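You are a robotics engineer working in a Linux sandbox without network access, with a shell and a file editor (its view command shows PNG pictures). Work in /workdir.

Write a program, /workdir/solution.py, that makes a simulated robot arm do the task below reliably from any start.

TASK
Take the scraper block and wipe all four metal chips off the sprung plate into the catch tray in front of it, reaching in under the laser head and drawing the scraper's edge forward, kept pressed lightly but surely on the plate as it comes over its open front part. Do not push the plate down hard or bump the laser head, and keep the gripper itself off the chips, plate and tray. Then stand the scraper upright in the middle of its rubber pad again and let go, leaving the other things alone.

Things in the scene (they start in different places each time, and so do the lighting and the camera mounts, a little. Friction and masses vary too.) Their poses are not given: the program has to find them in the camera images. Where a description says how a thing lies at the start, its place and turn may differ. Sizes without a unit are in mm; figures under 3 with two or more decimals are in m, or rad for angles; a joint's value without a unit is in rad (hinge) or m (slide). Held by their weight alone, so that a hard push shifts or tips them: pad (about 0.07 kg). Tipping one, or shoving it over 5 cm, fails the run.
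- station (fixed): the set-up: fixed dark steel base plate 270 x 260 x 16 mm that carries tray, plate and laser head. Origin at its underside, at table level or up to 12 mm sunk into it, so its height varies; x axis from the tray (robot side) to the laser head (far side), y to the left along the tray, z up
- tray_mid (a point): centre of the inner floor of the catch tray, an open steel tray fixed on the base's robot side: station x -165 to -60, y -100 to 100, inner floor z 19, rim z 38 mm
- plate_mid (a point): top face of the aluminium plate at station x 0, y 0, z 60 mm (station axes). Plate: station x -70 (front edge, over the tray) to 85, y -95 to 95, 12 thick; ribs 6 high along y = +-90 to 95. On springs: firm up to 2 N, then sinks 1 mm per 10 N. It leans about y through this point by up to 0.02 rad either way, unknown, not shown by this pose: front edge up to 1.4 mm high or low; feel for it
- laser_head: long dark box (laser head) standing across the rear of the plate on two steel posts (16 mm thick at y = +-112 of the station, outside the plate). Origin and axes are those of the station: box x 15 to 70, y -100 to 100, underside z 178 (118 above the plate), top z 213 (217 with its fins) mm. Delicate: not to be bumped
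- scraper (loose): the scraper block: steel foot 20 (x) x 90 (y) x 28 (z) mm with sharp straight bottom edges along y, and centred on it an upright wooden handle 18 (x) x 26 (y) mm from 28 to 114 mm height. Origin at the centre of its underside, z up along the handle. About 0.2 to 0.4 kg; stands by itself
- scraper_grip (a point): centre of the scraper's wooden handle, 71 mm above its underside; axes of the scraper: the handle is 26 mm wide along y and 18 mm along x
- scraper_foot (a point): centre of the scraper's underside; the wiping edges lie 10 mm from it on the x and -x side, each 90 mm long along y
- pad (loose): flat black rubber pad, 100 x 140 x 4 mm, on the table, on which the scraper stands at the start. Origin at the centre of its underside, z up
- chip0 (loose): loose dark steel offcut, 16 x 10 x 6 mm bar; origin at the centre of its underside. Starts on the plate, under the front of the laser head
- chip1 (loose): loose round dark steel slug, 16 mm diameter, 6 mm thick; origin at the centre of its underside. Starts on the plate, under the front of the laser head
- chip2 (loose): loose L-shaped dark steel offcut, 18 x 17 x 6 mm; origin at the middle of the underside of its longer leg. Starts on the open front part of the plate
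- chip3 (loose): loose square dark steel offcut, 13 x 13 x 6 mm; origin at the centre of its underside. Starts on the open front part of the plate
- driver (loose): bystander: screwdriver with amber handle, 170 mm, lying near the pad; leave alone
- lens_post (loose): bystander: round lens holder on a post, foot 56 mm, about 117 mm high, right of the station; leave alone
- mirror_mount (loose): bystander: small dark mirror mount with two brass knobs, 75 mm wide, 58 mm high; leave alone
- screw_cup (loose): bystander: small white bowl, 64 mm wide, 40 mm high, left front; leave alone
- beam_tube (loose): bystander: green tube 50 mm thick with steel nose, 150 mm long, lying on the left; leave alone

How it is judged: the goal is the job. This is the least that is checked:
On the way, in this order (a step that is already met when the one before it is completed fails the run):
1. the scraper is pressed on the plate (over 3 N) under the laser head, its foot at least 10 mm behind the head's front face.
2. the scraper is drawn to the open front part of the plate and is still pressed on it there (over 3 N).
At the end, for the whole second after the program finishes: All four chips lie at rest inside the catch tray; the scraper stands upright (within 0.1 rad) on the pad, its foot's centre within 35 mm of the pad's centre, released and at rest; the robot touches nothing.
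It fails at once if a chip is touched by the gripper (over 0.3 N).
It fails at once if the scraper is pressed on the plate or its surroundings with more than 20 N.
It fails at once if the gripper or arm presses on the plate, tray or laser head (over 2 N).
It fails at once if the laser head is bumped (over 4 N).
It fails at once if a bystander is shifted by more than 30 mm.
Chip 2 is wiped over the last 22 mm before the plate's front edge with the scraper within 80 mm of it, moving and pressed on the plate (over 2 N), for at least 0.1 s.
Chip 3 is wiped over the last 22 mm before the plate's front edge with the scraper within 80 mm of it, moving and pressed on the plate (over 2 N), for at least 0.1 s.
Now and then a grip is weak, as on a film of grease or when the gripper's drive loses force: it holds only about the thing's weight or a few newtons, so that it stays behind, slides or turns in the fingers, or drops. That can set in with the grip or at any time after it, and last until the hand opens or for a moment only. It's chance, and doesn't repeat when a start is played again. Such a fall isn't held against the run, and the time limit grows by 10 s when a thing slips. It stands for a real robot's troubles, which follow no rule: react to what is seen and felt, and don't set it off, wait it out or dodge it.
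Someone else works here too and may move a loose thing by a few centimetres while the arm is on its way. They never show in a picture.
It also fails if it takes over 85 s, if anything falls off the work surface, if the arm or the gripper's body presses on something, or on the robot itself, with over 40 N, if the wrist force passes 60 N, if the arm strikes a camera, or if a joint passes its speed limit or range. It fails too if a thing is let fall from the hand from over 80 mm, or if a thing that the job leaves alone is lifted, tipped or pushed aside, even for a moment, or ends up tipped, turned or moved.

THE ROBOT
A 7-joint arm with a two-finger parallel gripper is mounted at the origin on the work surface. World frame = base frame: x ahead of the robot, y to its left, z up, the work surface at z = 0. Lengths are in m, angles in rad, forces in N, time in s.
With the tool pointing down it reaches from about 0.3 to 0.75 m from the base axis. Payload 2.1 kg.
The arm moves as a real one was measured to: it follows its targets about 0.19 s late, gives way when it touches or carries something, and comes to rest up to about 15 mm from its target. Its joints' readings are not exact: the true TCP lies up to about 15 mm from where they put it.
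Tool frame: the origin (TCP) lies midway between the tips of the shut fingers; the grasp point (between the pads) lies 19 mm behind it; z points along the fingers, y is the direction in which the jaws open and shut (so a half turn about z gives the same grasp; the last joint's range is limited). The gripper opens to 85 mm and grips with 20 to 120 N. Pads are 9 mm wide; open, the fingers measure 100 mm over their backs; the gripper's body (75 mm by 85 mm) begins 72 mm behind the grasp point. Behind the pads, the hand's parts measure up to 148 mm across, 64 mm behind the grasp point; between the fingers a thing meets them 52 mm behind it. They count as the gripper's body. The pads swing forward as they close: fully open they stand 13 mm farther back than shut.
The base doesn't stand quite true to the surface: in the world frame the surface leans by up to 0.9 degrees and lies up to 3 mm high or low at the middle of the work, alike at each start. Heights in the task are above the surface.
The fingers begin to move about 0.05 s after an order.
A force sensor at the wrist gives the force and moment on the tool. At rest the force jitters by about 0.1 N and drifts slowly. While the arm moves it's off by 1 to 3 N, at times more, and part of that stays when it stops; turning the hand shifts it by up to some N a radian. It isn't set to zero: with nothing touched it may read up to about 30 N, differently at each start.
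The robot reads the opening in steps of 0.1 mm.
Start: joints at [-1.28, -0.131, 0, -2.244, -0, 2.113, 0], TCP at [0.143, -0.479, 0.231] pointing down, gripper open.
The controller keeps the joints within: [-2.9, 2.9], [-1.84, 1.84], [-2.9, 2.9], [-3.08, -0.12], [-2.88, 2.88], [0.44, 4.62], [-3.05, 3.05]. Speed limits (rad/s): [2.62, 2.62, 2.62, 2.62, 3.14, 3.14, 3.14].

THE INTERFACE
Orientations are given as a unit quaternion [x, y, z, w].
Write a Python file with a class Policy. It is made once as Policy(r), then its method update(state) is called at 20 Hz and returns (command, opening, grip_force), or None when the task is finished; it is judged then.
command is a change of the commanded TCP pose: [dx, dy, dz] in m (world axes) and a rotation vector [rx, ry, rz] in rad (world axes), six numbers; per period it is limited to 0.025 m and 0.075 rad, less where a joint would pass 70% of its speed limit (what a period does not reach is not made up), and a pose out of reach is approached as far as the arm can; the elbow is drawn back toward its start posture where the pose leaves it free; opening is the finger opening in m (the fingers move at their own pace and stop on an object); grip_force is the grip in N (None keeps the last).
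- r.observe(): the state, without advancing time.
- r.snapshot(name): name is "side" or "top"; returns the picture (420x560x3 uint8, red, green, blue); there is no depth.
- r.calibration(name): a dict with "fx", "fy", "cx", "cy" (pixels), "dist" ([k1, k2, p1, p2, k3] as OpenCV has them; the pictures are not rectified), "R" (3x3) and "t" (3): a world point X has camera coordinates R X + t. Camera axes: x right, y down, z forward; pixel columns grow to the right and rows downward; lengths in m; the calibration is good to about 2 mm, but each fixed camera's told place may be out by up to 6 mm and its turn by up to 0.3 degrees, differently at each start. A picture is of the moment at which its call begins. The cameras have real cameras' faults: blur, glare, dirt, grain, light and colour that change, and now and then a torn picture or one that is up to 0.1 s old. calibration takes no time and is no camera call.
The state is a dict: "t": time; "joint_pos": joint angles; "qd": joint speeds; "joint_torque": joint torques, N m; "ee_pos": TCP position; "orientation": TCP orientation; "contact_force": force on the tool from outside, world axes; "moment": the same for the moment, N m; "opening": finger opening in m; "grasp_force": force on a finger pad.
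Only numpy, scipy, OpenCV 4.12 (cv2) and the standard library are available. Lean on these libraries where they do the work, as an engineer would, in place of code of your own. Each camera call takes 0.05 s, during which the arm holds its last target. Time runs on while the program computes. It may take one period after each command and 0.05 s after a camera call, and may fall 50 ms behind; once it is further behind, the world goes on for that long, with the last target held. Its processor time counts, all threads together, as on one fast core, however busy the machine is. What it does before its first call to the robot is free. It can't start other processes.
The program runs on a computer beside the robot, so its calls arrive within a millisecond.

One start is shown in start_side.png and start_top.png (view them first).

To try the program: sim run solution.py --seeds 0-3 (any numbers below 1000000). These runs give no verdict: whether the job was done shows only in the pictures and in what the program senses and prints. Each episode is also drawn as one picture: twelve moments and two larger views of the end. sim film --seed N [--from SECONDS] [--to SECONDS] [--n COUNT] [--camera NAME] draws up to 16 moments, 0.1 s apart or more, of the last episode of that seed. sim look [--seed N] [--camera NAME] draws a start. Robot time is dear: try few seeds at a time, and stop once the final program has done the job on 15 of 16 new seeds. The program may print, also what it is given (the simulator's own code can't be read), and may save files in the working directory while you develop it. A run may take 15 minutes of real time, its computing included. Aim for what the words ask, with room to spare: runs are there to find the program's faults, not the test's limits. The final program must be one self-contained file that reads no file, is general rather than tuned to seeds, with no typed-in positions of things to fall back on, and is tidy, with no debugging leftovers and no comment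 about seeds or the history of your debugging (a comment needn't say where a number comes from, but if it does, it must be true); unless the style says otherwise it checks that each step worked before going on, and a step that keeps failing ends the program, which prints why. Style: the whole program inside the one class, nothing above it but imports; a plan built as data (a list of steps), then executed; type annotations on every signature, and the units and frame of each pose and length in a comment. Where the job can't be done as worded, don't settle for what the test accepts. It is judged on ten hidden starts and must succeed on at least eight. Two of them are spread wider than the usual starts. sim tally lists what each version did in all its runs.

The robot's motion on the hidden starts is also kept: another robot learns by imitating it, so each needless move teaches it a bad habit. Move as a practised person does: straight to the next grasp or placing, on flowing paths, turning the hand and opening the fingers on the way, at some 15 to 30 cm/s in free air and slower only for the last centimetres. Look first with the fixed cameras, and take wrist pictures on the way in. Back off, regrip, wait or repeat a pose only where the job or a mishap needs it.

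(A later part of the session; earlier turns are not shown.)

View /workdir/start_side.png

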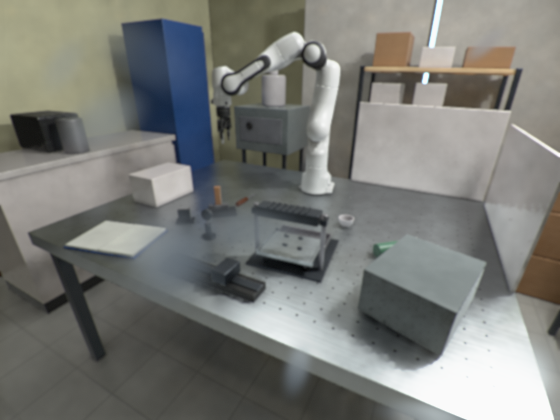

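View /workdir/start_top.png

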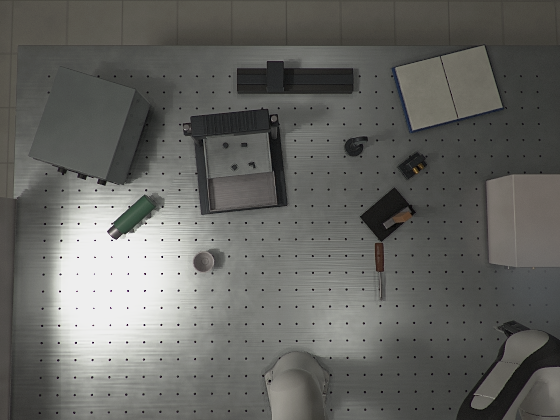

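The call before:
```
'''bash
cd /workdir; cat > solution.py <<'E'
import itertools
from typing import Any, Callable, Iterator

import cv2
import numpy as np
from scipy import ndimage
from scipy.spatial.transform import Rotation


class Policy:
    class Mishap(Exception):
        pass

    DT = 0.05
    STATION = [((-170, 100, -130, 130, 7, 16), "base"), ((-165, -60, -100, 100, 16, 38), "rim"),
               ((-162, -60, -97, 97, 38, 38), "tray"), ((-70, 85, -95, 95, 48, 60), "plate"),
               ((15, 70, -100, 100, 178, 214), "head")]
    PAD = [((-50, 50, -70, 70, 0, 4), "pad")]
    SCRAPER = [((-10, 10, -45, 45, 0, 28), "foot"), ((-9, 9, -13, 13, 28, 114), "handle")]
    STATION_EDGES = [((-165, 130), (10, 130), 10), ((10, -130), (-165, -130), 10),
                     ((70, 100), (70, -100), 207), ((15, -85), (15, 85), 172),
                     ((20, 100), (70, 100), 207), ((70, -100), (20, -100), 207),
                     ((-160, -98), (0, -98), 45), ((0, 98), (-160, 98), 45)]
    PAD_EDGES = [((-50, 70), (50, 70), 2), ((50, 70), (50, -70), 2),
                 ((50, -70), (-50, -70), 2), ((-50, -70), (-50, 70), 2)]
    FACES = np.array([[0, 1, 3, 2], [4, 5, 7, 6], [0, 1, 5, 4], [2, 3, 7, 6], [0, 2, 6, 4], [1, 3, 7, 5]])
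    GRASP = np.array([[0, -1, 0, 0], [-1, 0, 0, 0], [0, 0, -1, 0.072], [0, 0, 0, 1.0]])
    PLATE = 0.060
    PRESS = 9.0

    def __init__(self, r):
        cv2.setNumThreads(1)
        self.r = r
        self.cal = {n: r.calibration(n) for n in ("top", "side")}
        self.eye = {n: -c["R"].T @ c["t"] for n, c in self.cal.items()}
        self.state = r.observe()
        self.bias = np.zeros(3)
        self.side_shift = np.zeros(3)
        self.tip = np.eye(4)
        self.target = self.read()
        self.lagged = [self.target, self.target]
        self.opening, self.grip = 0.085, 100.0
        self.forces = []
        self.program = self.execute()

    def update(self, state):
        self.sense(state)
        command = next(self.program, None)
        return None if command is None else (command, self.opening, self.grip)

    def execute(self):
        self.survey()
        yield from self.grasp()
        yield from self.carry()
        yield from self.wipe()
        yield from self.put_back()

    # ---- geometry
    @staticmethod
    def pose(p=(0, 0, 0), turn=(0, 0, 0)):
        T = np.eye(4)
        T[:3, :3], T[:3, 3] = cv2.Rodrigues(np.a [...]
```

```text
seed 1: ran (35.63 s, 0.38 s of it while the program computed)
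  peaks (forces smoothed over 0.04 s; joint_speed as a share of its limit): {'wrist_N': 8.15, 'joint_speed': 0.6}
  printed:
    1799220753367 id
    left [[ 0.036 -0.054]
     [ 0.02   0.038]
     [-0.042  0.022]
     [-0.066 -0.022]]
    left [[ 0.02   0.038]
     [ 0.024 -0.058]
     [-0.042  0.022]]
seed 1 drawn, picture: /workdir/pics/film_26_1.png
1 run
 0.00 grasp/glide        -504.1 -634.9  237.2 |    0.6    0.5   -0.2 |  180.0   -0.1  -72.6 |F    0.0    0.0    0.0 | 85.4 0
 0.78 grasp/glide        -504.1 -634.9  237.2 |    5.5    3.9   -2.1 |  180.0   -0.1  -72.6 |F   -0.0   -0.0   -0.4 | 79.5 0
 0.88 grasp/glide        -503.7 -634.7  237.2 |   14.2   10.2   -5.5 |  180.0   -0.1  -72.6 |F   -0.5    0.0   -0.4 | 64.4 0
 0.98 grasp/glide        -501.2 -633.6  236.8 |   24.4   18.1   -9.9 |  180.0   -0.1  -72.8 |F   -0.5   -0.5    0.4 | 60.0 0
 1.08 grasp/glide        -494.5 -629.0  234.4 |   33.4   24.6  -13.4 |  179.9    0.2  -73.7 |F   -1.7   -0.4    0.8 | 60.0 0
 1.18 grasp/glide        -482.4 -621.1  229.5 |   39.3   29.4  -15.2 |  179.7    0.6  -75.0 |F   -1.9   -0.7   -0.4 | 60.0 0
 1.28 grasp/glide        -465.1 -610.9  222.3 |   41.7   33.2  -15.4 |  179.5    0.7  -76.7 |F   -0.1    0.1    0.6 | 60.0 0
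 1.38 grasp/glide        -444.2 -597.8  213.7 |   41.5   34.8  -14.7 |  179.4    0.6  -78.9 |F    1.0    0.3    0.7 | 60.0 0
 1.48 grasp/glide        -421.9 -582.4  204.9 |   40.4   34.4  -13.8 |  179.4    0.5  -81.2 |F    0.5    0.4    0.5 | 60.0 0
 1.58 grasp/glide        -399.9 -565.7  196.7 |   39.3   32.6  -13.4 |  179.5    0.3  -83.8 |F   -0.5    1.2   -1.5 | 60.0 0
 1.68 grasp/glide        -379.0 -548.8  189.2 |   38.5   29.9  -13.5 |  179.6    0.0  -86.5 |F   -0.5    0.0   -0.3 | 60.0 0
 1.78 grasp/glide        -359.8 -532.2  182.9 |   38.0   26.5  -14.2 |  179.7   -0.2  -89.2 |F   -1.1    0.6    0.4 | 60.0 0
 1.88 grasp/glide        -342.6 -516.6  177.9 |   37.2   22.5  -15.4 |  179.8   -0.5  -91.8 |F   -0.8    1.1    1.3 | 60.0 0
 1.98 grasp/glide        -326.9 -502.5  173.8 |   35.2   18.2  -16.4 |  179.9   -0.8  -94.3 |F   -0.8    0.3    0.4 | 60.0 0
 2.08 grasp/glide        -312.2 -490.5  169.4 |   30.7   13.5  -15.9 | -179.9   -0.9  -96.5 |F    1.0    1.2    0.3 | 60.0 0
 2.18 grasp/glide        -299.6 -480.5  163.7 |   24.4    7.8  -12.6 | -179.7   -0.8  -98.3 |F    0.8    1.0   -0.2 | 60.0 0
 2.28 grasp/glide        -290.2 -472.5  157.4 |   16.7    1.0   -6.8 | -179.6   -0.5  -99.8 |F    0.6    0.7    0.6 | 60.0 0
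 2.38 grasp/settle       -283.5 -467.7  152.2 |    9.9   -3.8   -1.7 | -179.7   -0.2 -100.7 |F   -0.1    0.7   -0.1 | 60.0 0
 2.48 grasp/settle       -279.1 -466.5  149.3 |    5.5   -5.0    1.3 | -179.7    0.2 -101.1 |F   -0.0    0.4   -0.7 | 60.0 0
 2.58 grasp/settle       -276.5 -468.5  148.5 |    2.9   -3.0    2.1 | -179.6    0.4 -101.2 |F   -0.3    0.5   -0.3 | 60.0 0
 2.78 grasp/glide        -273.7 -474.1  149.2 |    0.1    2.6   -1.7 | -179.4    0.5 -101.6 |F   -0.7   -0.1    0.5 | 60.0 0
 2.88 grasp/glide        -272.9 -474.9  149.4 |   -0.7    3.4   -9.9 | -179.3    0.5 -101.6 |F   -0.9   -0.1    0.2 | 60.0 0
 2.98 grasp/glide        -272.8 -474.3  148.2 |   -0.8    2.8  -20.1 | -179.4    0.5 -101.5 |F   -1.0   -0.3    0.4 | 60.0 0
 3.08 grasp/glide        -272.7 -473.5  144.5 |   -0.9    2.0  -29.4 | -179.7    0.5 -101.1 |F   -0.9   -0.2    0.1 | 60.0 0
 3.18 grasp/glide        -271.4 -473.9  136.9 |   -2.2    2.4  -34.7 | -179.8    0.4 -100.8 |F   -0.5   -0.4    0.6 | 60.0 0
 3.28 grasp/glide        -270.7 -474.2  124.4 |   -2.9    2.7  -33.4 | -179.8    0.2 -100.6 |F    0.1    0.2   -0.0 | 60.0 0
 3.38 grasp/glide        -271.0 -473.7  108.8 |   -2.6    2.3  -25.5 | -179.9    0.2 -100.5 |F   -0.6   -1.4   -0.4 | 60.0 0
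 3.48 grasp/glide        -272.0 -472.7   93.1 |   -1.6    1.2  -12.5 |  179.9    0.2 -100.5 |F   -0.0   -0.1   -1.0 | 60.0 0
 3.58 grasp              -273.0 -471.6   80.3 |   -0.6    0.1    0.2 |  179.7    0.4 -100.5 |F   -0.9   -0.4   -1.9 | 60.0 0
 3.68 grasp              -273.5 -470.9   73.1 |   -0.1   -0.6    7.5 |  179.5    0.5 -100.5 |F   -0.7   -0.2   -1.7 | 54.1 0
 3.78 grasp              -273.6 -470.7   71.5 |    0.1   -0.8    9.1 |  179.4    0.5 -100.6 |F   -0.5    0.2   -0.3 | 39.1 0
 3.88 grasp              -272.5 -471.3   72.3 |   -1.1   -0.2    8.2 |  179.6    0.4 -100.5 |F   -0.9   -0.2    0.6 | 24.1 1
 3.98 grasp              -271.1 -472.1   74.0 |   -2.4    0.6    6.6 |  179.9    0.1 -100.5 |F   -0.7    0.2   -2.6 | 15.7 97
 4.08 grasp              -271.2 -472.4   74.3 |   -2.3    0.9    6.3 |  179.9    0.1 -100.5 |F   -0.7    0.0   -2.9 | 15.7 97
 4.18 grasp              -271.5 -472.8   74.3 |   -2.1    1.3    6.2 |  179.9    0.0 -100.5 |F   -0.6   -0.2   -3.0 | 15.7 97
 4.28 carry/glide        -281.6 -471.6    2.9 |   -1.8    2.0    6.4 |   -0.0    0.1  -10.6 |F   -0.6    0.0   -3.1 | 15.7 97
 4.48 carry/glide        -280.9 -473.1    5.4 |   -2.4    3.5    9.9 |   -0.3   -0.1  -10.6 |F   -0.6   -0.2   -2.8 | 15.7 97
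 4.58 carry/glide        -280.6 -473.6    6.9 |   -2.7    4.0   19.0 |   -0.4   -0.2  -10.6 |F   -0.4   -0.3   -2.9 | 15.7 97
 4.68 carry/glide        -280.0 -474.7   10.3 |   -3.4    5.1   29.6 |   -0.6   -0.4  -10.6 |F   -0.0   -0.7   -3.8 | 15.7 97
 4.78 carry/glide        -281.5 -474.8   17.4 |   -1.9    5.1   38.4 |   -0.7   -0.3  -10.6 |F   -0.2   -0.7   -3.9 | 15.7 97
 4.88 carry/glide        -284.6 -474.0   29.3 |    1.2    4.4   43.0 |   -0.9    0.1  -10.6 |F   -0.5   -0.5   -3.7 | 15.7 97
 4.98 carry/glide        -286.7 -473.2   46.4 |    4.3    5.5   41.6 |   -0.9    0.4  -10.8 |F   -1.5   -1.1   -2.3 | 15.7 97
 5.08 carry/glide        -287.0 -472.7   66.8 |    7.4   10.4   34.7 |   -0.9    0.4  -11.2 |F   -1.4    0.4   -2.9 | 15.7 97
 5.18 carry/glide        -285.2 -471.3   87.5 |   10.0   17.6   23.9 |   -0.9    0.1  -11.4 |F   -0.4   -0.7   -1.4 | 15.7 97
 5.28 carry/glide        -281.2 -467.2  105.3 |   11.8   25.1   11.2 |   -0.8   -0.6  -11.4 |F   -1.1   -1.6   -2.5 | 15.7 97
 5.38 carry/glide        -274.8 -459.9  118.6 |   12.6   31.9   -2.3 |   -0.6   -1.6  -11.1 |F   -1.3   -1.4   -3.0 | 15.7 97
 5.48 carry/glide        -266.7 -448.7  126.2 |   13.0   37.2  -10.7 |   -0.2   -2.7  -10.7 |F   -0.4   -0.8   -1.3 | 15.7 97
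 5.58 carry/glide        -261.6 -431.2  126.7 |   17.3   38.2  -12.3 |    0.7   -3.4  -10.2 |F    0.1   -0.3   -2.4 | 15.7 97
 5.68 carry/glide        -254.0 -412.4  122.5 |   20.0   39.7   -9.1 |    1.3   -4.7   -9.6 |F   -0.4   -0.4   -3.3 | 15.7 97
 5.78 carry/glide        -244.2 -392.4  116.1 |   21.3   41.6   -3.9 |    1.6   -6.5   -9.0 |F   -0.2   -0.1   -3.6 | 15.7 97
 5.88 carry/glide        -233.6 -371.1  110.1 |   22.4   43.3    0.9 |    1.7   -8.6   -8.2 |F   -0.8   -0.4   -3.4 | 15.7 97
 5.98 carry/glide        -222.5 -348.9  105.9 |   23.5   44.9    3.7 |    1.6  -11.1   -7.3 |F   -2.4   -1.6   -3.6 | 15.7 97
 6.08 carry/glide        -211.3 -326.2  104.1 |   24.7   46.7    4.3 |    1.4  -13.7   -6.3 |F    0.7   -1.1   -2.4 | 15.7 97
 6.18 carry/glide        -199.9 -303.2  104.0 |   26.0   48.6    3.0 |    1.1  -16.4   -5.7 |F   -0.6    0.1   -2.4 | 15.7 97
 6.28 carry/glide        -188.4 -279.6  105.0 |   27.2   49.9    0.7 |    0.9  -19.1   -5.2 |F   -0.4   -0.3   -2.5 | 15.7 97
 6.38 carry/glide        -176.9 -255.6  106.1 |   28.2   50.5   -1.8 |    0.6  -21.9   -4.9 |F   -1.6    0.3   -3.0 | 15.7 97
 6.48 carry/glide        -165.5 -231.3  107.1 |   29.1   50.4   -4.1 |    0.5  -24.7   -4.6 |F   -0.8   -0.4   -3.9 | 15.7 97
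 6.58 carry/glide        -155.1 -207.5  108.9 |   30.6   49.9   -7.0 |    0.4  -27.5   -4.2 |F   -1.9    0.1   -1.8 | 15.7 97
 6.68 carry/glide        -144.6 -184.5  110.8 |   31.4   49.1  -10.2 |    0.4  -30.2   -3.8 |F   -2.5   -1.4   -2.5 | 15.7 96
 6.78 carry/glide        -134.0 -162.3  111.6 |   31.4   47.8  -12.1 |    0.4  -32.7   -3.4 |F   -2.8    0.8   -3.1 | 15.7 95
 6.88 carry/glide        -123.5 -141.4  110.4 |   30.7   46.0  -11.9 |    0.3  -35.0   -2.9 |F   -0.3    0.1   -2.5 | 16.1 73
 6.98 carry/glide        -115.1 -120.8  106.5 |   31.1   42.7   -9.0 |    0.2  -36.9   -2.2 |F   -1.6   -0.4   -2.7 | 16.3 69
 7.08 carry/glide        -107.0  -99.8  102.3 |   30.7   36.7   -5.6 |    0.5  -38.6   -2.2 |F   -1.6    0.5   -2.6 | 16.3 69
 7.18 carry/glide         -97.6  -80.0  100.0 |   27.6   29.3   -4.0 |    1.1  -40.3   -2.2 |F   -2.8    1.4   -3.9 | 16.3 69
 7.28 carry/glide         -86.3  -64.3   99.0 |   21.2   23.3   -3.5 |    1.5  -41.7   -2.1 |F   -1.4   -1.0   -3.3 | 16.3 69
 7.38 carry/glide         -75.0  -52.2   97.5 |   13.2   17.8   -2.3 |    1.9  -42.8   -2.1 |F   -1.9   -0.2   -2.5 | 16.3 69
 7.48 carry/glide         -65.9  -42.5   94.4 |    5.7   11.2    0.7 |    2.1  -43.6   -2.0 |F   -0.6    0.1   -2.2 | 16.3 69
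 7.58 carry/settle        -59.8  -35.7   90.2 |   -0.2    4.7    4.8 |    2.0  -44.0   -1.8 |F   -1.1    0.3   -2.8 | 16.3 69
 7.68 carry/settle        -56.8  -32.0   86.0 |   -3.2    1.0    9.0 |    1.7  -44.2   -1.5 |F   -0.8   -0.6   -2.7 | 16.3 69
 7.78 carry/settle        -56.1  -31.1   83.3 |   -3.9    0.1   11.7 |    1.3  -44.2   -1.1 |F   -1.0   -0.4   -2.7 | 16.3 69
 7.88 carry/settle        -56.2  -31.8   83.0 |   -3.8    0.8   12.0 |    0.8  -44.2   -0.8 |F   -1.2   -0.2   -2.7 | 16.3 69
 7.98 carry/settle        -56.1  -32.2   83.3 |   -3.9    1.2   11.7 |    0.3  -44.4   -0.5 |F   -1.1   -0.4   -2.4 | 16.3 69
 8.08 carry/settle        -55.8  -32.2   84.3 |   -4.2    1.2   10.7 |   -0.0  -44.6   -0.2 |F   -1.4   -0.1   -2.6 | 16.3 69
 8.18 carry/settle        -55.1  -31.9   86.7 |   -4.9    0.9    8.3 |   -0.3  -44.9    0.1 |F   -1.1   -0.1   -3.0 | 16.3 69
 8.28 carry/settle        -53.8  -31.4   90.4 |   -6.2    0.4    4.6 |   -0.5  -45.2    0.3 |F   -1.7    0.1   -2.4 | 16.3 69
 8.38 carry/settle        -52.7  -31.2   94.2 |   -7.3    0.2    0.8 |   -0.8  -45.6    0.6 |F   -1.3   -0.1   -2.1 | 16.3 69
 8.48 carry/settle        -52.7  -31.7   97.1 |   -7.3    0.7   -2.1 |   -1.1  -45.9    0.9 |F   -0.9    0.3   -2.9 | 16.3 69
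 8.58 carry/settle        -53.7  -32.7   98.8 |   -6.3    1.7   -3.8 |   -1.5  -46.1    1.2 |F   -1.1    0.3   -2.9 | 16.3 69
 8.68 carry/settle        -55.3  -34.0   99.6 |   -4.7    3.0   -4.6 |   -1.6  -46.1    1.3 |F   -1.1   -0.1   -3.0 | 16.3 69
 8.78 wipe/glide          -57.0  -35.0   99.6 |   -2.3    4.0   -4.7 |   -1.6  -46.1    1.1 |F   -1.0    0.1   -2.9 | 16.3 69
 8.98 wipe/glide          -59.6  -35.8   98.9 |    5.9    4.8   -4.6 |   -1.3  -46.0    0.5 |F   -1.4   -0.0   -2.8 | 16.3 69
 9.08 wipe/glide          -59.9  -36.0   98.5 |   16.0    5.0   -5.2 |   -1.1  -46.0    0.2 |F   -1.2   -0.2   -2.8 | 16.3 69
 9.18 wipe/glide          -59.2  -36.0   97.8 |   28.1    5.0   -5.9 |   -0.9  -45.9    0.1 |F   -1.5    0.1   -2.7 | 16.3 69
 9.28 wipe/glide          -55.2  -35.5   98.5 |   38.6    4.5   -8.1 |   -0.5  -45.9    0.0 |F   -1.8    0.1   -2.5 | 16.3 69
 9.38 wipe/glide          -46.1  -34.6  100.0 |   44.3    3.6  -11.2 |   -0.0  -46.1   -0.0 |F   -3.1   -0.4   -2.6 | 16.3 69
 9.48 wipe/glide          -32.2  -33.6  100.7 |   44.3    2.6  -13.3 |    0.3  -46.5   -0.1 |F   -2.0    0.2   -2.8 | 16.3 69
 9.58 wipe/glide          -15.5  -32.8   99.5 |   39.2    1.8  -13.3 |    0.6  -46.9   -0.2 |F   -1.7    1.0   -1.1 | 16.3 69
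 9.68 wipe/glide            1.9  -32.6   96.2 |   29.9    1.6  -10.9 |    0.6  -47.2   -0.3 |F   -0.4   -0.7   -2.1 | 16.3 69
 9.78 wipe/glide           18.0  -32.6   91.4 |   17.0    1.6   -6.4 |    0.5  -47.6   -0.3 |F   -0.7   -0.9   -1.5 | 16.3 69
 9.88 wipe/settle          30.5  -32.5   85.8 |    4.5    1.5   -0.8 |    0.4  -47.8   -0.3 |F   -0.3   -0.5   -2.6 | 16.3 69
 9.98 wipe/settle          38.1  -32.1   80.5 |   -3.1    1.1    4.5 |    0.1  -47.8   -0.2 |F   -0.3    0.2   -3.5 | 16.3 69
10.08 wipe/settle          41.0  -31.2   76.8 |   -6.0    0.2    8.2 |   -0.0  -47.8   -0.1 |F   -0.0   -0.2   -3.0 | 16.3 69
10.18 wipe/settle          41.2  -29.7   75.9 |   -6.2   -1.3    9.1 |   -0.1  -47.8   -0.1 |F   -1.2    0.0   -2.5 | 16.3 69
10.28 wipe/settle          41.6  -28.0   76.8 |   -6.6   -3.0    8.2 |   -0.1  -48.0   -0.0 |F   -0.8   -0.5   -2.5 | 16.3 69
10.38 wipe/settle          42.1  -27.0   77.8 |   -7.1   -4.0    7.2 |   -0.1  -48.1    0.0 |F   -1.1   -0.1   -2.7 | 16.3 69
10.48 wipe/settle          42.9  -27.0   78.9 |   -7.9   -4.0    6.1 |   -0.1  -48.3    0.0 |F   -0.7   -0.0   -2.6 | 16.3 69
10.58 wipe/settle          43.2  -27.8   80.5 |   -8.2   -3.2    4.5 |   -0.2  -48.4    0.1 |F   -0.9    0.3   -3.0 | 16.3 69
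10.68 wipe/settle          42.6  -29.2   82.2 |   -7.6   -1.8    2.8 |   -0.3  -48.5    0.1 |F   -1.3   -0.5   -2.7 | 16.3 69
10.78 wipe/settle          41.3  -30.5   84.0 |   -6.3   -0.5    1.0 |   -0.3  -48.6    0.1 |F   -1.0    0.6   -2.9 | 16.3 69
10.88 wipe/settle          39.6  -31.5   85.7 |   -4.6    0.5   -0.7 |   -0.3  -48.7    0.1 |F   -1.1   -0.2   -2.8 | 16.3 69
10.98 wipe/settle          37.9  -32.1   87.0 |   -2.9    1.1   -2.0 |   -0.3  -48.7    0.1 |F   -1.1   -0.2   -2.4 | 16.3 69
11.08 wipe                 36.2  -32.2   87.5 |   -1.2    1.2   -3.5 |   -0.3  -48.7    0.1 |F   -1.7   -0.1   -2.2 | 16.3 69
11.28 wipe                 34.1  -31.8   87.2 |    0.9    0.8   -5.2 |   -0.1  -48.4    0.1 |F   -1.2   -0.2   -2.7 | 16.3 69
11.38 wipe                 33.6  -31.5   86.7 |    1.4    0.5   -6.7 |   -0.1  -48.4    0.0 |F   -1.0   -0.2   -2.5 | 16.3 69
11.48 wipe                 33.2  -31.2   85.9 |    1.8    0.2   -7.9 |    0.1  -48.3    0.0 |F   -1.0   -0.2   -2.8 | 16.3 69
11.58 wipe                 32.7  -31.0   85.1 |    2.3   -0.0   -9.1 |    0.2  -48.2   -0.0 |F   -1.1   -0.1   -2.7 | 16.3 69
11.68 wipe                 32.2  -30.9   84.4 |    2.8   -0.1  -10.4 |    0.3  -48.1   -0.1 |F   -1.3   -0.5   -2.9 | 16.3 69
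11.78 wipe                 31.8  -30.8   83.9 |    3.2   -0.2  -11.9 |    0.4  -48.0   -0.1 |F   -1.1   -0.2   -3.0 | 16.3 69
11.88 wipe                 31.6  -30.7   83.0 |    3.4   -0.3  -13.0 |    0.4  -48.0   -0.2 |F   -1.4   -0.1   -2.4 | 16.3 69
11.98 wipe                 31.4  -30.7   81.3 |    3.6   -0.3  -13.3 |    0.4  -47.9   -0.2 |F   -0.9   -0.7   -2.6 | 16.3 69
12.08 wipe                 30.8  -30.8   78.6 |    4.2   -0.2  -12.6 |    0.4  -47.7   -0.1 |F   -0.8   -0.1   -3.2 | 16.3 69
12.18 wipe                 30.0  -30.9   75.6 |    5.0   -0.1  -11.6 |    0.3  -47.5   -0.1 |F   -1.3    0.0   -2.4 | 16.3 69
12.28 wipe                 29.2  -31.0   72.4 |    5.8    0.0  -10.4 |    0.3  -47.3   -0.0 |F   -1.2   -0.1   -2.7 | 16.3 69
12.38 wipe                 28.4  -31.1   69.3 |    6.6    0.1   -9.3 |    0.2  -47.1   -0.0 |F   -1.1   -0.3   -2.9 | 16.3 69
12.48 wipe                 28.8  -30.8   67.8 |    6.2   -0.2   -9.8 |    0.2  -47.1    0.0 |F   -2.1   -0.0   -0.1 | 16.3 70
12.58 wipe                 30.6  -30.5   67.9 |    4.4   -0.5  -11.9 |    0.3  -47.3   -0.0 |F   -1.5    0.3   -0.4 | 16.3 70
< truncated lines 130-224 >
... 16.3 68
22.38 wipe                 52.6  -27.3   74.6 |   -1.6   -1.7  -17.9 |    0.1  -54.8    0.0 |F   -2.0   -0.0    0.8 | 16.3 68
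22.48 wipe                 53.1  -27.4   74.5 |   -2.1   -1.6  -18.6 |    0.1  -54.9    0.1 |F   -2.0    0.1    1.1 | 16.3 68
22.58 wipe                 53.3  -27.5   74.4 |   -2.3   -1.5  -19.2 |    0.0  -54.9    0.1 |F   -2.0    0.3    1.4 | 16.3 68
22.68 wipe                 53.4  -27.6   74.5 |   -2.4   -1.4  -20.0 |    0.1  -54.9    0.0 |F   -2.1    0.3    1.4 | 16.3 68
22.78 wipe                 53.4  -27.6   74.4 |   -2.6   -1.4  -20.6 |    0.1  -54.9    0.0 |F   -2.2    0.5    1.5 | 16.3 68
22.88 wipe                 53.4  -27.7   74.4 |   -3.6   -1.3  -21.2 |    0.1  -54.9    0.0 |F   -2.1    0.6    1.5 | 16.3 68
22.98 wipe                 53.4  -27.7   74.4 |   -5.4   -1.3  -21.9 |    0.1  -54.9    0.0 |F   -1.9    0.6    1.5 | 16.3 68
23.08 wipe                 53.5  -27.8   74.4 |   -8.1   -1.2  -22.6 |    0.1  -54.9    0.0 |F   -1.8    0.9    1.4 | 16.3 68
23.18 wipe                 53.5  -27.9   74.5 |  -11.5   -1.1  -23.3 |    0.1  -54.9    0.0 |F   -1.8    0.7    1.3 | 16.3 68
23.28 wipe                 53.4  -28.1   74.3 |  -15.4   -0.9  -23.8 |    0.0  -54.9    0.0 |F   -1.8    1.1    2.0 | 16.3 68
23.38 wipe                 53.1  -28.4   73.7 |  -19.1   -0.6  -23.7 |    0.1  -54.6   -0.1 |F   -1.4    0.9    2.7 | 16.3 68
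23.48 wipe                 52.1  -28.5   73.1 |  -22.1   -0.5  -23.7 |    0.4  -53.9   -0.4 |F   -0.6    0.2    2.1 | 16.3 68
23.58 wipe                 49.3  -28.9   72.4 |  -23.3   -0.1  -23.6 |    0.7  -52.8   -0.8 |F   -1.0    0.2    2.4 | 16.3 68
23.68 wipe                 44.1  -29.1   71.4 |  -22.1    0.1  -23.2 |    0.8  -51.4   -0.7 |F   -0.3    0.4    1.8 | 15.5 98
23.78 wipe                 37.4  -29.6   71.0 |  -19.4    0.6  -23.4 |    0.6  -50.0   -0.6 |F   -0.2   -0.4    2.3 | 15.3 98
23.88 wipe                 28.0  -29.9   68.0 |  -14.0    0.9  -21.3 |    0.6  -48.4   -0.7 |F   -0.7    0.4    1.4 | 15.3 97
23.98 wipe                 20.5  -29.7   67.8 |  -10.5    0.7  -21.8 |    0.5  -47.3   -0.8 |F   -0.1    0.8    1.7 | 15.3 97
24.08 wipe                 13.7  -29.4   67.4 |   -7.7    0.4  -22.1 |    0.4  -46.3   -0.7 |F   -1.0   -0.2    1.3 | 15.3 97
24.18 wipe                  8.2  -29.3   67.1 |   -6.2    0.3  -22.3 |    0.3  -45.5   -0.6 |F   -0.8   -0.1    2.4 | 15.3 97
24.28 wipe                  3.8  -29.4   66.8 |   -5.8    0.4  -22.7 |    0.1  -44.7   -0.4 |F   -0.2   -0.4    1.9 | 15.3 97
24.38 wipe                  0.2  -29.7   66.5 |   -6.2    0.7  -23.1 |   -0.0  -44.0   -0.3 |F   -0.6   -0.1    1.6 | 15.3 97
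24.48 wipe                 -2.9  -30.1   66.3 |   -7.1    1.1  -23.4 |   -0.2  -43.2   -0.1 |F    0.2    0.1    1.8 | 15.3 97
24.58 wipe                 -5.9  -30.5   66.0 |   -8.1    1.5  -23.8 |   -0.3  -42.5   -0.1 |F   -0.4    0.1    1.9 | 15.3 97
24.68 wipe                 -9.2  -30.9   65.7 |   -8.8    1.9  -24.1 |   -0.3  -41.7    0.0 |F   -0.1    0.3    2.3 | 15.3 97
24.78 wipe                -12.8  -31.3   65.4 |   -9.2    2.3  -24.4 |   -0.4  -40.8    0.0 |F    0.0    0.3    1.9 | 15.3 97
24.88 wipe                -16.8  -31.7   65.1 |   -9.2    2.7  -24.6 |   -0.4  -40.0    0.1 |F   -0.1   -0.2    2.5 | 15.3 97
24.98 wipe                -21.2  -31.9   64.7 |   -8.8    2.9  -24.8 |   -0.4  -39.1    0.1 |F    0.1   -0.5    2.2 | 15.3 97
25.08 wipe                -25.7  -32.0   64.4 |   -8.3    3.0  -24.9 |   -0.4  -38.2    0.1 |F    0.3    0.1    3.2 | 15.3 97
25.18 wipe                -30.2  -31.8   63.9 |   -7.8    2.8  -24.9 |   -0.4  -37.3    0.1 |F    0.1   -0.1    2.8 | 15.3 97
25.28 wipe                -34.4  -31.3   63.6 |   -7.6    2.3  -25.0 |   -0.3  -36.4    0.1 |F   -0.0   -0.3    2.8 | 15.3 97
25.38 wipe                -38.2  -30.2   63.3 |   -7.8    1.2  -25.3 |   -0.2  -35.4    0.2 |F   -0.6   -0.0    1.9 | 15.3 97
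25.48 wipe                -42.3  -29.0   63.0 |   -7.7    0.0  -25.7 |   -0.2  -34.5    0.5 |F   -0.2   -0.5    1.5 | 15.3 97
25.58 wipe                -46.6  -28.2   62.7 |   -7.4   -0.8  -26.0 |   -0.1  -33.6    0.6 |F   -0.0   -0.2    1.6 | 15.3 97
25.68 wipe                -50.9  -27.6   62.3 |   -7.1   -1.4  -26.3 |    0.1  -32.8    0.6 |F    0.2   -0.4    1.3 | 15.3 97
25.78 wipe                -58.0  -26.9   58.9 |   -4.0   -2.1  -24.1 |    0.2  -31.5    0.5 |F   -1.2    0.0   -2.9 | 15.3 98
25.88 wipe                -66.6  -27.1   54.1 |    0.6   -1.9  -20.5 |    0.3  -30.1    0.5 |F   -0.7    0.3   -3.1 | 15.3 98
25.98 wipe                -72.5  -27.5   51.2 |    2.5   -1.5  -18.9 |    0.3  -29.1    0.4 |F   -1.2   -0.1   -2.7 | 15.3 98
26.08 wipe                -76.0  -27.7   49.5 |    2.0   -1.3  -18.5 |    0.3  -28.5    0.3 |F   -0.3   -0.1   -2.6 | 15.3 98
26.18 wipe/glide          -77.4  -27.9   48.7 |    2.8   -1.1  -14.7 |    0.2  -28.1    0.1 |F   -0.7   -0.0   -2.5 | 15.3 98
26.28 wipe/glide          -78.7  -28.0   47.4 |    2.7   -1.0   -5.7 |    0.2  -28.0    0.0 |F   -0.5   -0.3   -2.7 | 15.3 97
26.38 wipe/glide          -80.3  -27.9   46.0 |    2.3   -1.1    6.5 |    0.1  -27.8    0.0 |F   -1.2    0.1   -3.0 | 15.3 97
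26.48 wipe/glide          -79.8  -29.3   47.5 |   -0.5    0.3   16.9 |   -0.1  -27.9    0.0 |F   -0.9    0.6   -4.3 | 15.3 97
26.58 wipe/glide          -77.2  -32.9   54.9 |   -5.2    3.9   20.8 |   -0.5  -28.6    0.0 |F   -0.7    0.2   -3.9 | 15.3 98
26.68 wipe/glide          -76.4  -34.9   65.1 |   -7.7    5.9   19.7 |   -0.5  -28.9   -0.1 |F   -0.9   -0.5   -2.7 | 15.3 98
26.78 wipe/glide          -77.7  -33.1   75.4 |   -7.2    4.1   14.2 |   -0.0  -29.0   -0.2 |F   -1.0   -0.5   -2.1 | 15.3 97
26.88 wipe/settle         -80.2  -28.7   83.5 |   -4.8   -0.3    6.5 |    0.5  -28.8   -0.2 |F   -1.2    0.2   -1.8 | 15.3 97
26.98 wipe/settle         -82.4  -24.4   88.4 |   -2.6   -4.6    1.6 |    0.8  -28.7   -0.1 |F   -0.9    0.4   -1.8 | 15.3 97
27.08 wipe/settle         -84.0  -22.0   90.1 |   -1.0   -7.0   -0.1 |    0.9  -28.7   -0.0 |F   -0.8   -0.0   -2.2 | 15.3 97
27.18 wipe/settle         -85.5  -21.9   89.6 |    0.5   -7.1    0.4 |    0.7  -28.7    0.0 |F   -1.1    0.1   -2.7 | 15.3 97
27.28 wipe/settle         -86.6  -23.7   88.8 |    1.6   -5.3    1.2 |    0.5  -28.7   -0.0 |F   -1.1   -0.3   -2.8 | 15.3 98
27.38 wipe/settle         -87.3  -25.3   88.2 |    2.3   -3.7    1.8 |    0.4  -28.7   -0.1 |F   -0.9    0.2   -2.5 | 15.3 98
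27.48 wipe/settle         -87.5  -26.3   88.2 |    2.5   -2.7    1.8 |    0.3  -28.6   -0.2 |F   -0.9   -0.2   -2.8 | 15.3 98
27.68 put_back/glide      -87.4  -27.5   88.6 |    1.5   -3.4    1.5 |    0.1  -28.7   -0.3 |F   -0.8   -0.2   -2.3 | 15.3 97
27.78 put_back/glide      -87.4  -28.1   88.7 |   -1.0   -8.6    1.8 |    0.0  -28.7   -0.3 |F   -1.0    0.3   -2.4 | 15.3 97
27.88 put_back/glide      -87.9  -30.7   88.5 |   -4.7  -15.3    2.7 |   -0.0  -28.5   -0.5 |F   -1.0    0.5   -2.9 | 15.3 97
27.98 put_back/glide      -89.0  -37.4   88.6 |   -9.2  -20.9    3.3 |   -0.1  -28.1   -0.7 |F   -0.5    0.3   -3.2 | 15.3 97
28.08 put_back/glide      -91.2  -47.3   89.6 |  -13.8  -26.1    3.4 |   -0.1  -27.4   -0.9 |F   -0.0    0.6   -2.5 | 15.3 97
28.18 put_back/glide      -95.3  -59.9   90.6 |  -17.6  -31.1    3.6 |    0.1  -26.5   -1.3 |F   -1.4    0.8   -2.3 | 15.3 98
28.28 put_back/glide     -101.5  -74.6   90.9 |  -20.2  -36.0    4.6 |    0.3  -25.4   -1.6 |F   -0.4   -0.9   -2.4 | 15.3 97
28.38 put_back/glide     -109.6  -91.3   91.0 |  -21.8  -40.8    6.0 |    0.6  -24.1   -2.0 |F   -0.7   -0.8   -2.7 | 15.3 97
28.48 put_back/glide     -118.9 -109.8   91.3 |  -22.8  -45.2    7.2 |    0.8  -22.7   -2.5 |F    0.2    0.2   -2.6 | 15.3 98
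28.58 put_back/glide     -128.9 -130.1   92.6 |  -23.6  -49.0    7.5 |    0.9  -21.3   -2.9 |F   -0.2   -1.1   -2.2 | 15.3 98
28.68 put_back/glide     -139.6 -150.7   95.2 |  -24.1  -53.3    6.6 |    1.0  -19.9   -3.3 |F   -0.6    0.3   -2.8 | 15.3 98
28.78 put_back/glide     -150.6 -172.7   98.5 |  -24.5  -56.5    5.1 |    0.9  -18.6   -3.8 |F    0.7    0.9   -1.2 | 15.3 97
28.88 put_back/glide     -161.9 -196.6  101.9 |  -24.6  -58.1    3.4 |    0.8  -17.3   -4.4 |F    0.5   -1.0   -0.5 | 15.3 97
28.98 put_back/glide     -174.2 -222.0  104.2 |  -23.7  -58.0    2.8 |    0.7  -16.0   -5.3 |F   -1.2    0.2   -2.4 | 15.3 97
29.08 put_back/glide     -187.3 -248.2  105.8 |  -21.8  -56.6    2.8 |    0.5  -14.5   -6.0 |F   -0.8   -1.3   -3.5 | 15.3 97
29.18 put_back/glide     -199.8 -274.5  107.7 |  -20.0  -54.2    2.6 |    0.1  -12.9   -6.6 |F   -2.1    0.5   -2.3 | 15.3 97
29.28 put_back/glide     -212.2 -300.9  110.8 |  -17.8  -50.6    1.1 |   -0.2  -11.1   -7.3 |F   -1.6   -0.6   -3.3 | 15.3 97
29.38 put_back/glide     -224.2 -327.0  114.5 |  -15.4  -45.7   -1.3 |   -0.7   -9.4   -7.8 |F   -1.5    0.6   -2.5 | 15.3 97
29.48 put_back/glide     -234.7 -351.0  117.1 |  -13.6  -41.0   -2.5 |   -1.1   -7.7   -8.4 |F   -1.6   -0.7   -2.5 | 15.3 97
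29.58 put_back/glide     -244.0 -372.3  117.9 |  -12.1  -36.9   -2.2 |   -1.3   -5.9   -8.8 |F    1.0   -0.7   -3.2 | 15.3 97
29.68 put_back/glide     -251.8 -391.1  117.5 |  -10.9  -32.9   -1.1 |   -1.3   -4.2   -9.2 |F   -0.0   -0.1   -3.6 | 15.3 97
29.78 put_back/glide     -258.2 -407.4  116.5 |   -9.8  -28.4   -4.2 |   -1.1   -2.8   -9.6 |F   -1.6   -0.0   -2.9 | 15.3 98
29.88 put_back/glide     -263.3 -421.9  115.3 |   -8.7  -22.7  -11.9 |   -0.8   -1.7  -10.0 |F    0.1   -0.5   -2.4 | 15.3 98
29.98 put_back/glide     -267.2 -434.6  111.9 |   -7.1  -15.2  -21.2 |   -0.5   -0.8  -10.1 |F    0.3   -0.4   -2.3 | 15.3 98
30.08 put_back/glide     -272.9 -442.6  104.5 |   -2.0   -8.7  -28.5 |   -0.1    0.3   -9.9 |F    0.4   -0.9   -2.1 | 15.3 98
30.18 put_back/glide     -279.1 -446.8   92.9 |    4.2   -4.5  -32.3 |    0.4    1.4   -9.6 |F   -1.9   -0.0   -2.8 | 15.3 98
30.28 put_back/glide     -282.0 -450.3   78.2 |    7.1   -1.0  -31.9 |    0.3    2.2   -9.6 |F   -0.6   -1.1   -2.0 | 15.3 98
30.38 put_back/glide     -279.0 -448.4   62.2 |    4.1   -2.9  -27.8 |    0.9    1.9   -9.6 |F   -0.0    0.7   -3.4 | 15.3 98
30.48 put_back/glide     -274.0 -447.0   49.8 |   -0.9   -4.3  -23.5 |    1.2    1.1   -9.9 |F    0.1   -0.2   -2.9 | 15.3 98
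30.58 put_back/glide     -268.7 -445.8   40.4 |   -6.2   -5.5  -16.9 |    1.4    0.2  -10.3 |F    0.4   -0.4   -2.6 | 15.3 98
30.68 put_back/settle    -266.4 -445.5   32.9 |   -8.5   -5.7   -9.3 |    1.3   -0.3  -10.5 |F   -0.1    0.2   -2.8 | 15.3 98
30.78 put_back/settle    -267.0 -446.5   27.5 |   -7.9   -4.7   -3.9 |    1.0   -0.4  -10.6 |F   -1.3   -0.5   -2.6 | 15.3 98
30.88 put_back/settle    -268.0 -447.8   24.2 |   -7.0   -3.4   -0.7 |    0.9   -0.4  -10.6 |F   -0.7   -0.0   -2.6 | 15.3 98
30.98 put_back/settle    -270.4 -451.2   22.3 |   -4.5   -0.1    1.3 |    0.5   -0.2  -10.4 |F   -0.2   -0.9   -3.0 | 15.3 98
31.08 put_back/settle    -273.2 -454.6   21.0 |   -1.7    3.3    2.6 |   -0.1    0.2  -10.4 |F    0.0   -0.3   -3.1 | 15.3 98
31.18 put_back/settle    -275.0 -456.3   20.3 |    0.1    5.0    3.3 |   -0.4    0.5  -10.4 |F   -0.4   -0.1   -2.8 | 15.3 98
31.28 put_back/settle    -275.7 -456.4   20.2 |    0.8    5.1    3.4 |   -0.5    0.6  -10.5 |F   -0.4   -0.4   -2.6 | 15.3 98
31.38 put_back/settle    -275.6 -455.3   20.5 |    0.6    4.1    3.0 |   -0.4    0.5  -10.5 |F   -0.6   -0.4   -2.5 | 15.3 98
31.48 put_back           -275.0 -453.8   21.2 |    0.0    2.5    1.4 |   -0.2    0.4  -10.6 |F   -0.5    0.0   -2.6 | 15.3 98
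31.58 put_back           -274.2 -452.3   22.0 |   -0.7    1.0   -1.4 |    0.0    0.2  -10.6 |F   -0.5   -0.3   -2.9 | 15.3 98
31.68 put_back           -273.2 -450.9   22.3 |   -1.7   -0.4   -3.7 |    0.3   -0.1  -10.7 |F   -0.6   -0.3   -2.9 | 15.3 98
31.78 put_back           -272.5 -449.8   21.5 |   -2.4   -1.5   -5.0 |    0.5   -0.4  -10.7 |F   -0.5   -0.3   -2.5 | 15.3 98
31.88 put_back           -272.6 -449.1   19.8 |   -2.3   -2.2   -5.2 |    0.6   -0.5  -10.7 |F   -0.6   -0.5   -2.7 | 15.3 98
31.98 put_back           -272.8 -448.4   18.0 |   -2.1   -2.8   -5.4 |    0.6   -0.5  -10.7 |F   -0.6   -0.0   -2.9 | 15.3 98
32.08 put_back           -273.1 -447.8   16.4 |   -1.9   -3.4   -5.8 |    0.6   -0.5  -10.7 |F   -0.6   -0.3   -3.2 | 15.3 98
32.18 put_back           -273.2 -447.5   15.0 |   -1.7   -3.8   -6.4 |    0.6   -0.5  -10.6 |F   -0.7   -0.2   -2.8 | 15.3 98
32.28 put_back           -273.3 -447.4   13.9 |   -1.6   -3.9   -7.3 |    0.6   -0.5  -10.6 |F   -0.5   -0.4   -2.6 | 15.3 98
32.38 put_back           -273.5 -447.4   12.8 |   -1.5   -3.9   -8.2 |    0.6   -0.6  -10.6 |F   -0.5   -0.0   -2.8 | 15.3 98
32.48 put_back           -273.6 -447.6   11.8 |   -1.3   -3.7   -9.3 |    0.6   -0.6  -10.6 |F   -0.9   -0.1   -2.6 | 15.3 98
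32.58 put_back           -273.9 -447.9   10.6 |   -1.0   -3.3  -10.0 |    0.5   -0.5  -10.6 |F   -0.6   -0.3   -2.8 | 15.3 98
32.68 put_back           -274.3 -448.6    9.0 |   -0.7   -2.7  -10.4 |    0.4   -0.5  -10.7 |F   -0.6   -0.3   -2.5 | 15.3 98
32.78 put_back           -274.7 -449.1    6.9 |   -0.2   -2.2  -10.4 |    0.3   -0.4  -10.7 |F   -0.7    0.0   -2.2 | 15.3 98
32.88 put_back           -275.2 -449.5    4.7 |    0.3   -1.8  -10.2 |    0.2   -0.2  -10.7 |F   -0.4    0.0   -2.2 | 15.3 98
32.98 put_back           -275.6 -449.8    2.5 |    0.6   -1.5   -9.9 |    0.1   -0.1  -10.7 |F   -0.7   -0.1   -2.1 | 15.3 98
33.08 put_back           -275.4 -450.0    1.0 |    0.5   -1.3   -9.5 |    0.1   -0.1  -10.7 |F   -3.7    1.2    5.5 | 15.3 98
33.18 put_back           -275.2 -450.3    0.7 |    0.2   -1.0   -9.1 |    0.1   -0.2  -10.7 |F   -0.7   -0.4    0.4 | 21.4 0
33.28 put_back           -274.4 -451.1   -0.0 |   -0.6   -0.2   -8.4 |    0.0   -0.3  -10.7 |F   -0.3   -0.4    0.4 | 36.3 0
33.38 put_back           -274.3 -451.4   -0.4 |   -0.7    0.1   -8.0 |   -0.0   -0.3  -10.7 |F   -0.8   -0.4    0.1 | 51.3 0
33.48 put_back/glide     -274.6 -451.4   -0.9 |   -0.4    0.1   -6.8 |   -0.0   -0.3  -10.7 |F   -0.8   -0.2    0.0 | 59.9 0
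33.58 put_back/glide     -274.9 -451.3   -1.3 |   -0.0    0.0   -0.5 |   -0.1   -0.2  -10.7 |F   -0.9   -0.1    0.2 | 60.0 0
33.68 put_back/glide     -275.1 -451.5   -1.5 |    0.1    0.2    9.8 |   -0.1   -0.1  -10.7 |F   -0.7    0.0    0.1 | 60.0 0
33.78 put_back/glide     -274.4 -453.3   -0.7 |   -0.6    2.0   21.9 |   -0.4   -0.1  -10.6 |F   -0.6   -0.0   -0.4 | 60.0 0
33.88 put_back/glide     -271.8 -456.8    2.5 |   -3.1    5.5   32.7 |   -0.8   -0.4  -10.6 |F   -0.7   -0.6   -0.2 | 60.0 0
33.98 put_back/glide     -269.9 -458.6    9.9 |   -5.1    7.3   38.9 |   -1.0   -0.4  -10.6 |F   -0.3   -0.9   -1.2 | 60.0 0
34.08 put_back/glide     -269.0 -458.1   22.4 |   -6.0    6.8   38.1 |   -0.8   -0.3  -10.6 |F   -0.8   -0.1   -1.3 | 60.0 0
34.18 put_back/glide     -268.4 -456.9   38.6 |   -6.5    5.6   30.0 |   -0.5   -0.2  -10.6 |F   -1.2   -0.8   -1.1 | 60.0 0
34.28 put_back/glide     -268.4 -455.5   55.7 |   -6.6    4.2   15.8 |   -0.2   -0.3  -10.6 |F   -1.2   -0.7    0.4 | 60.0 0
```

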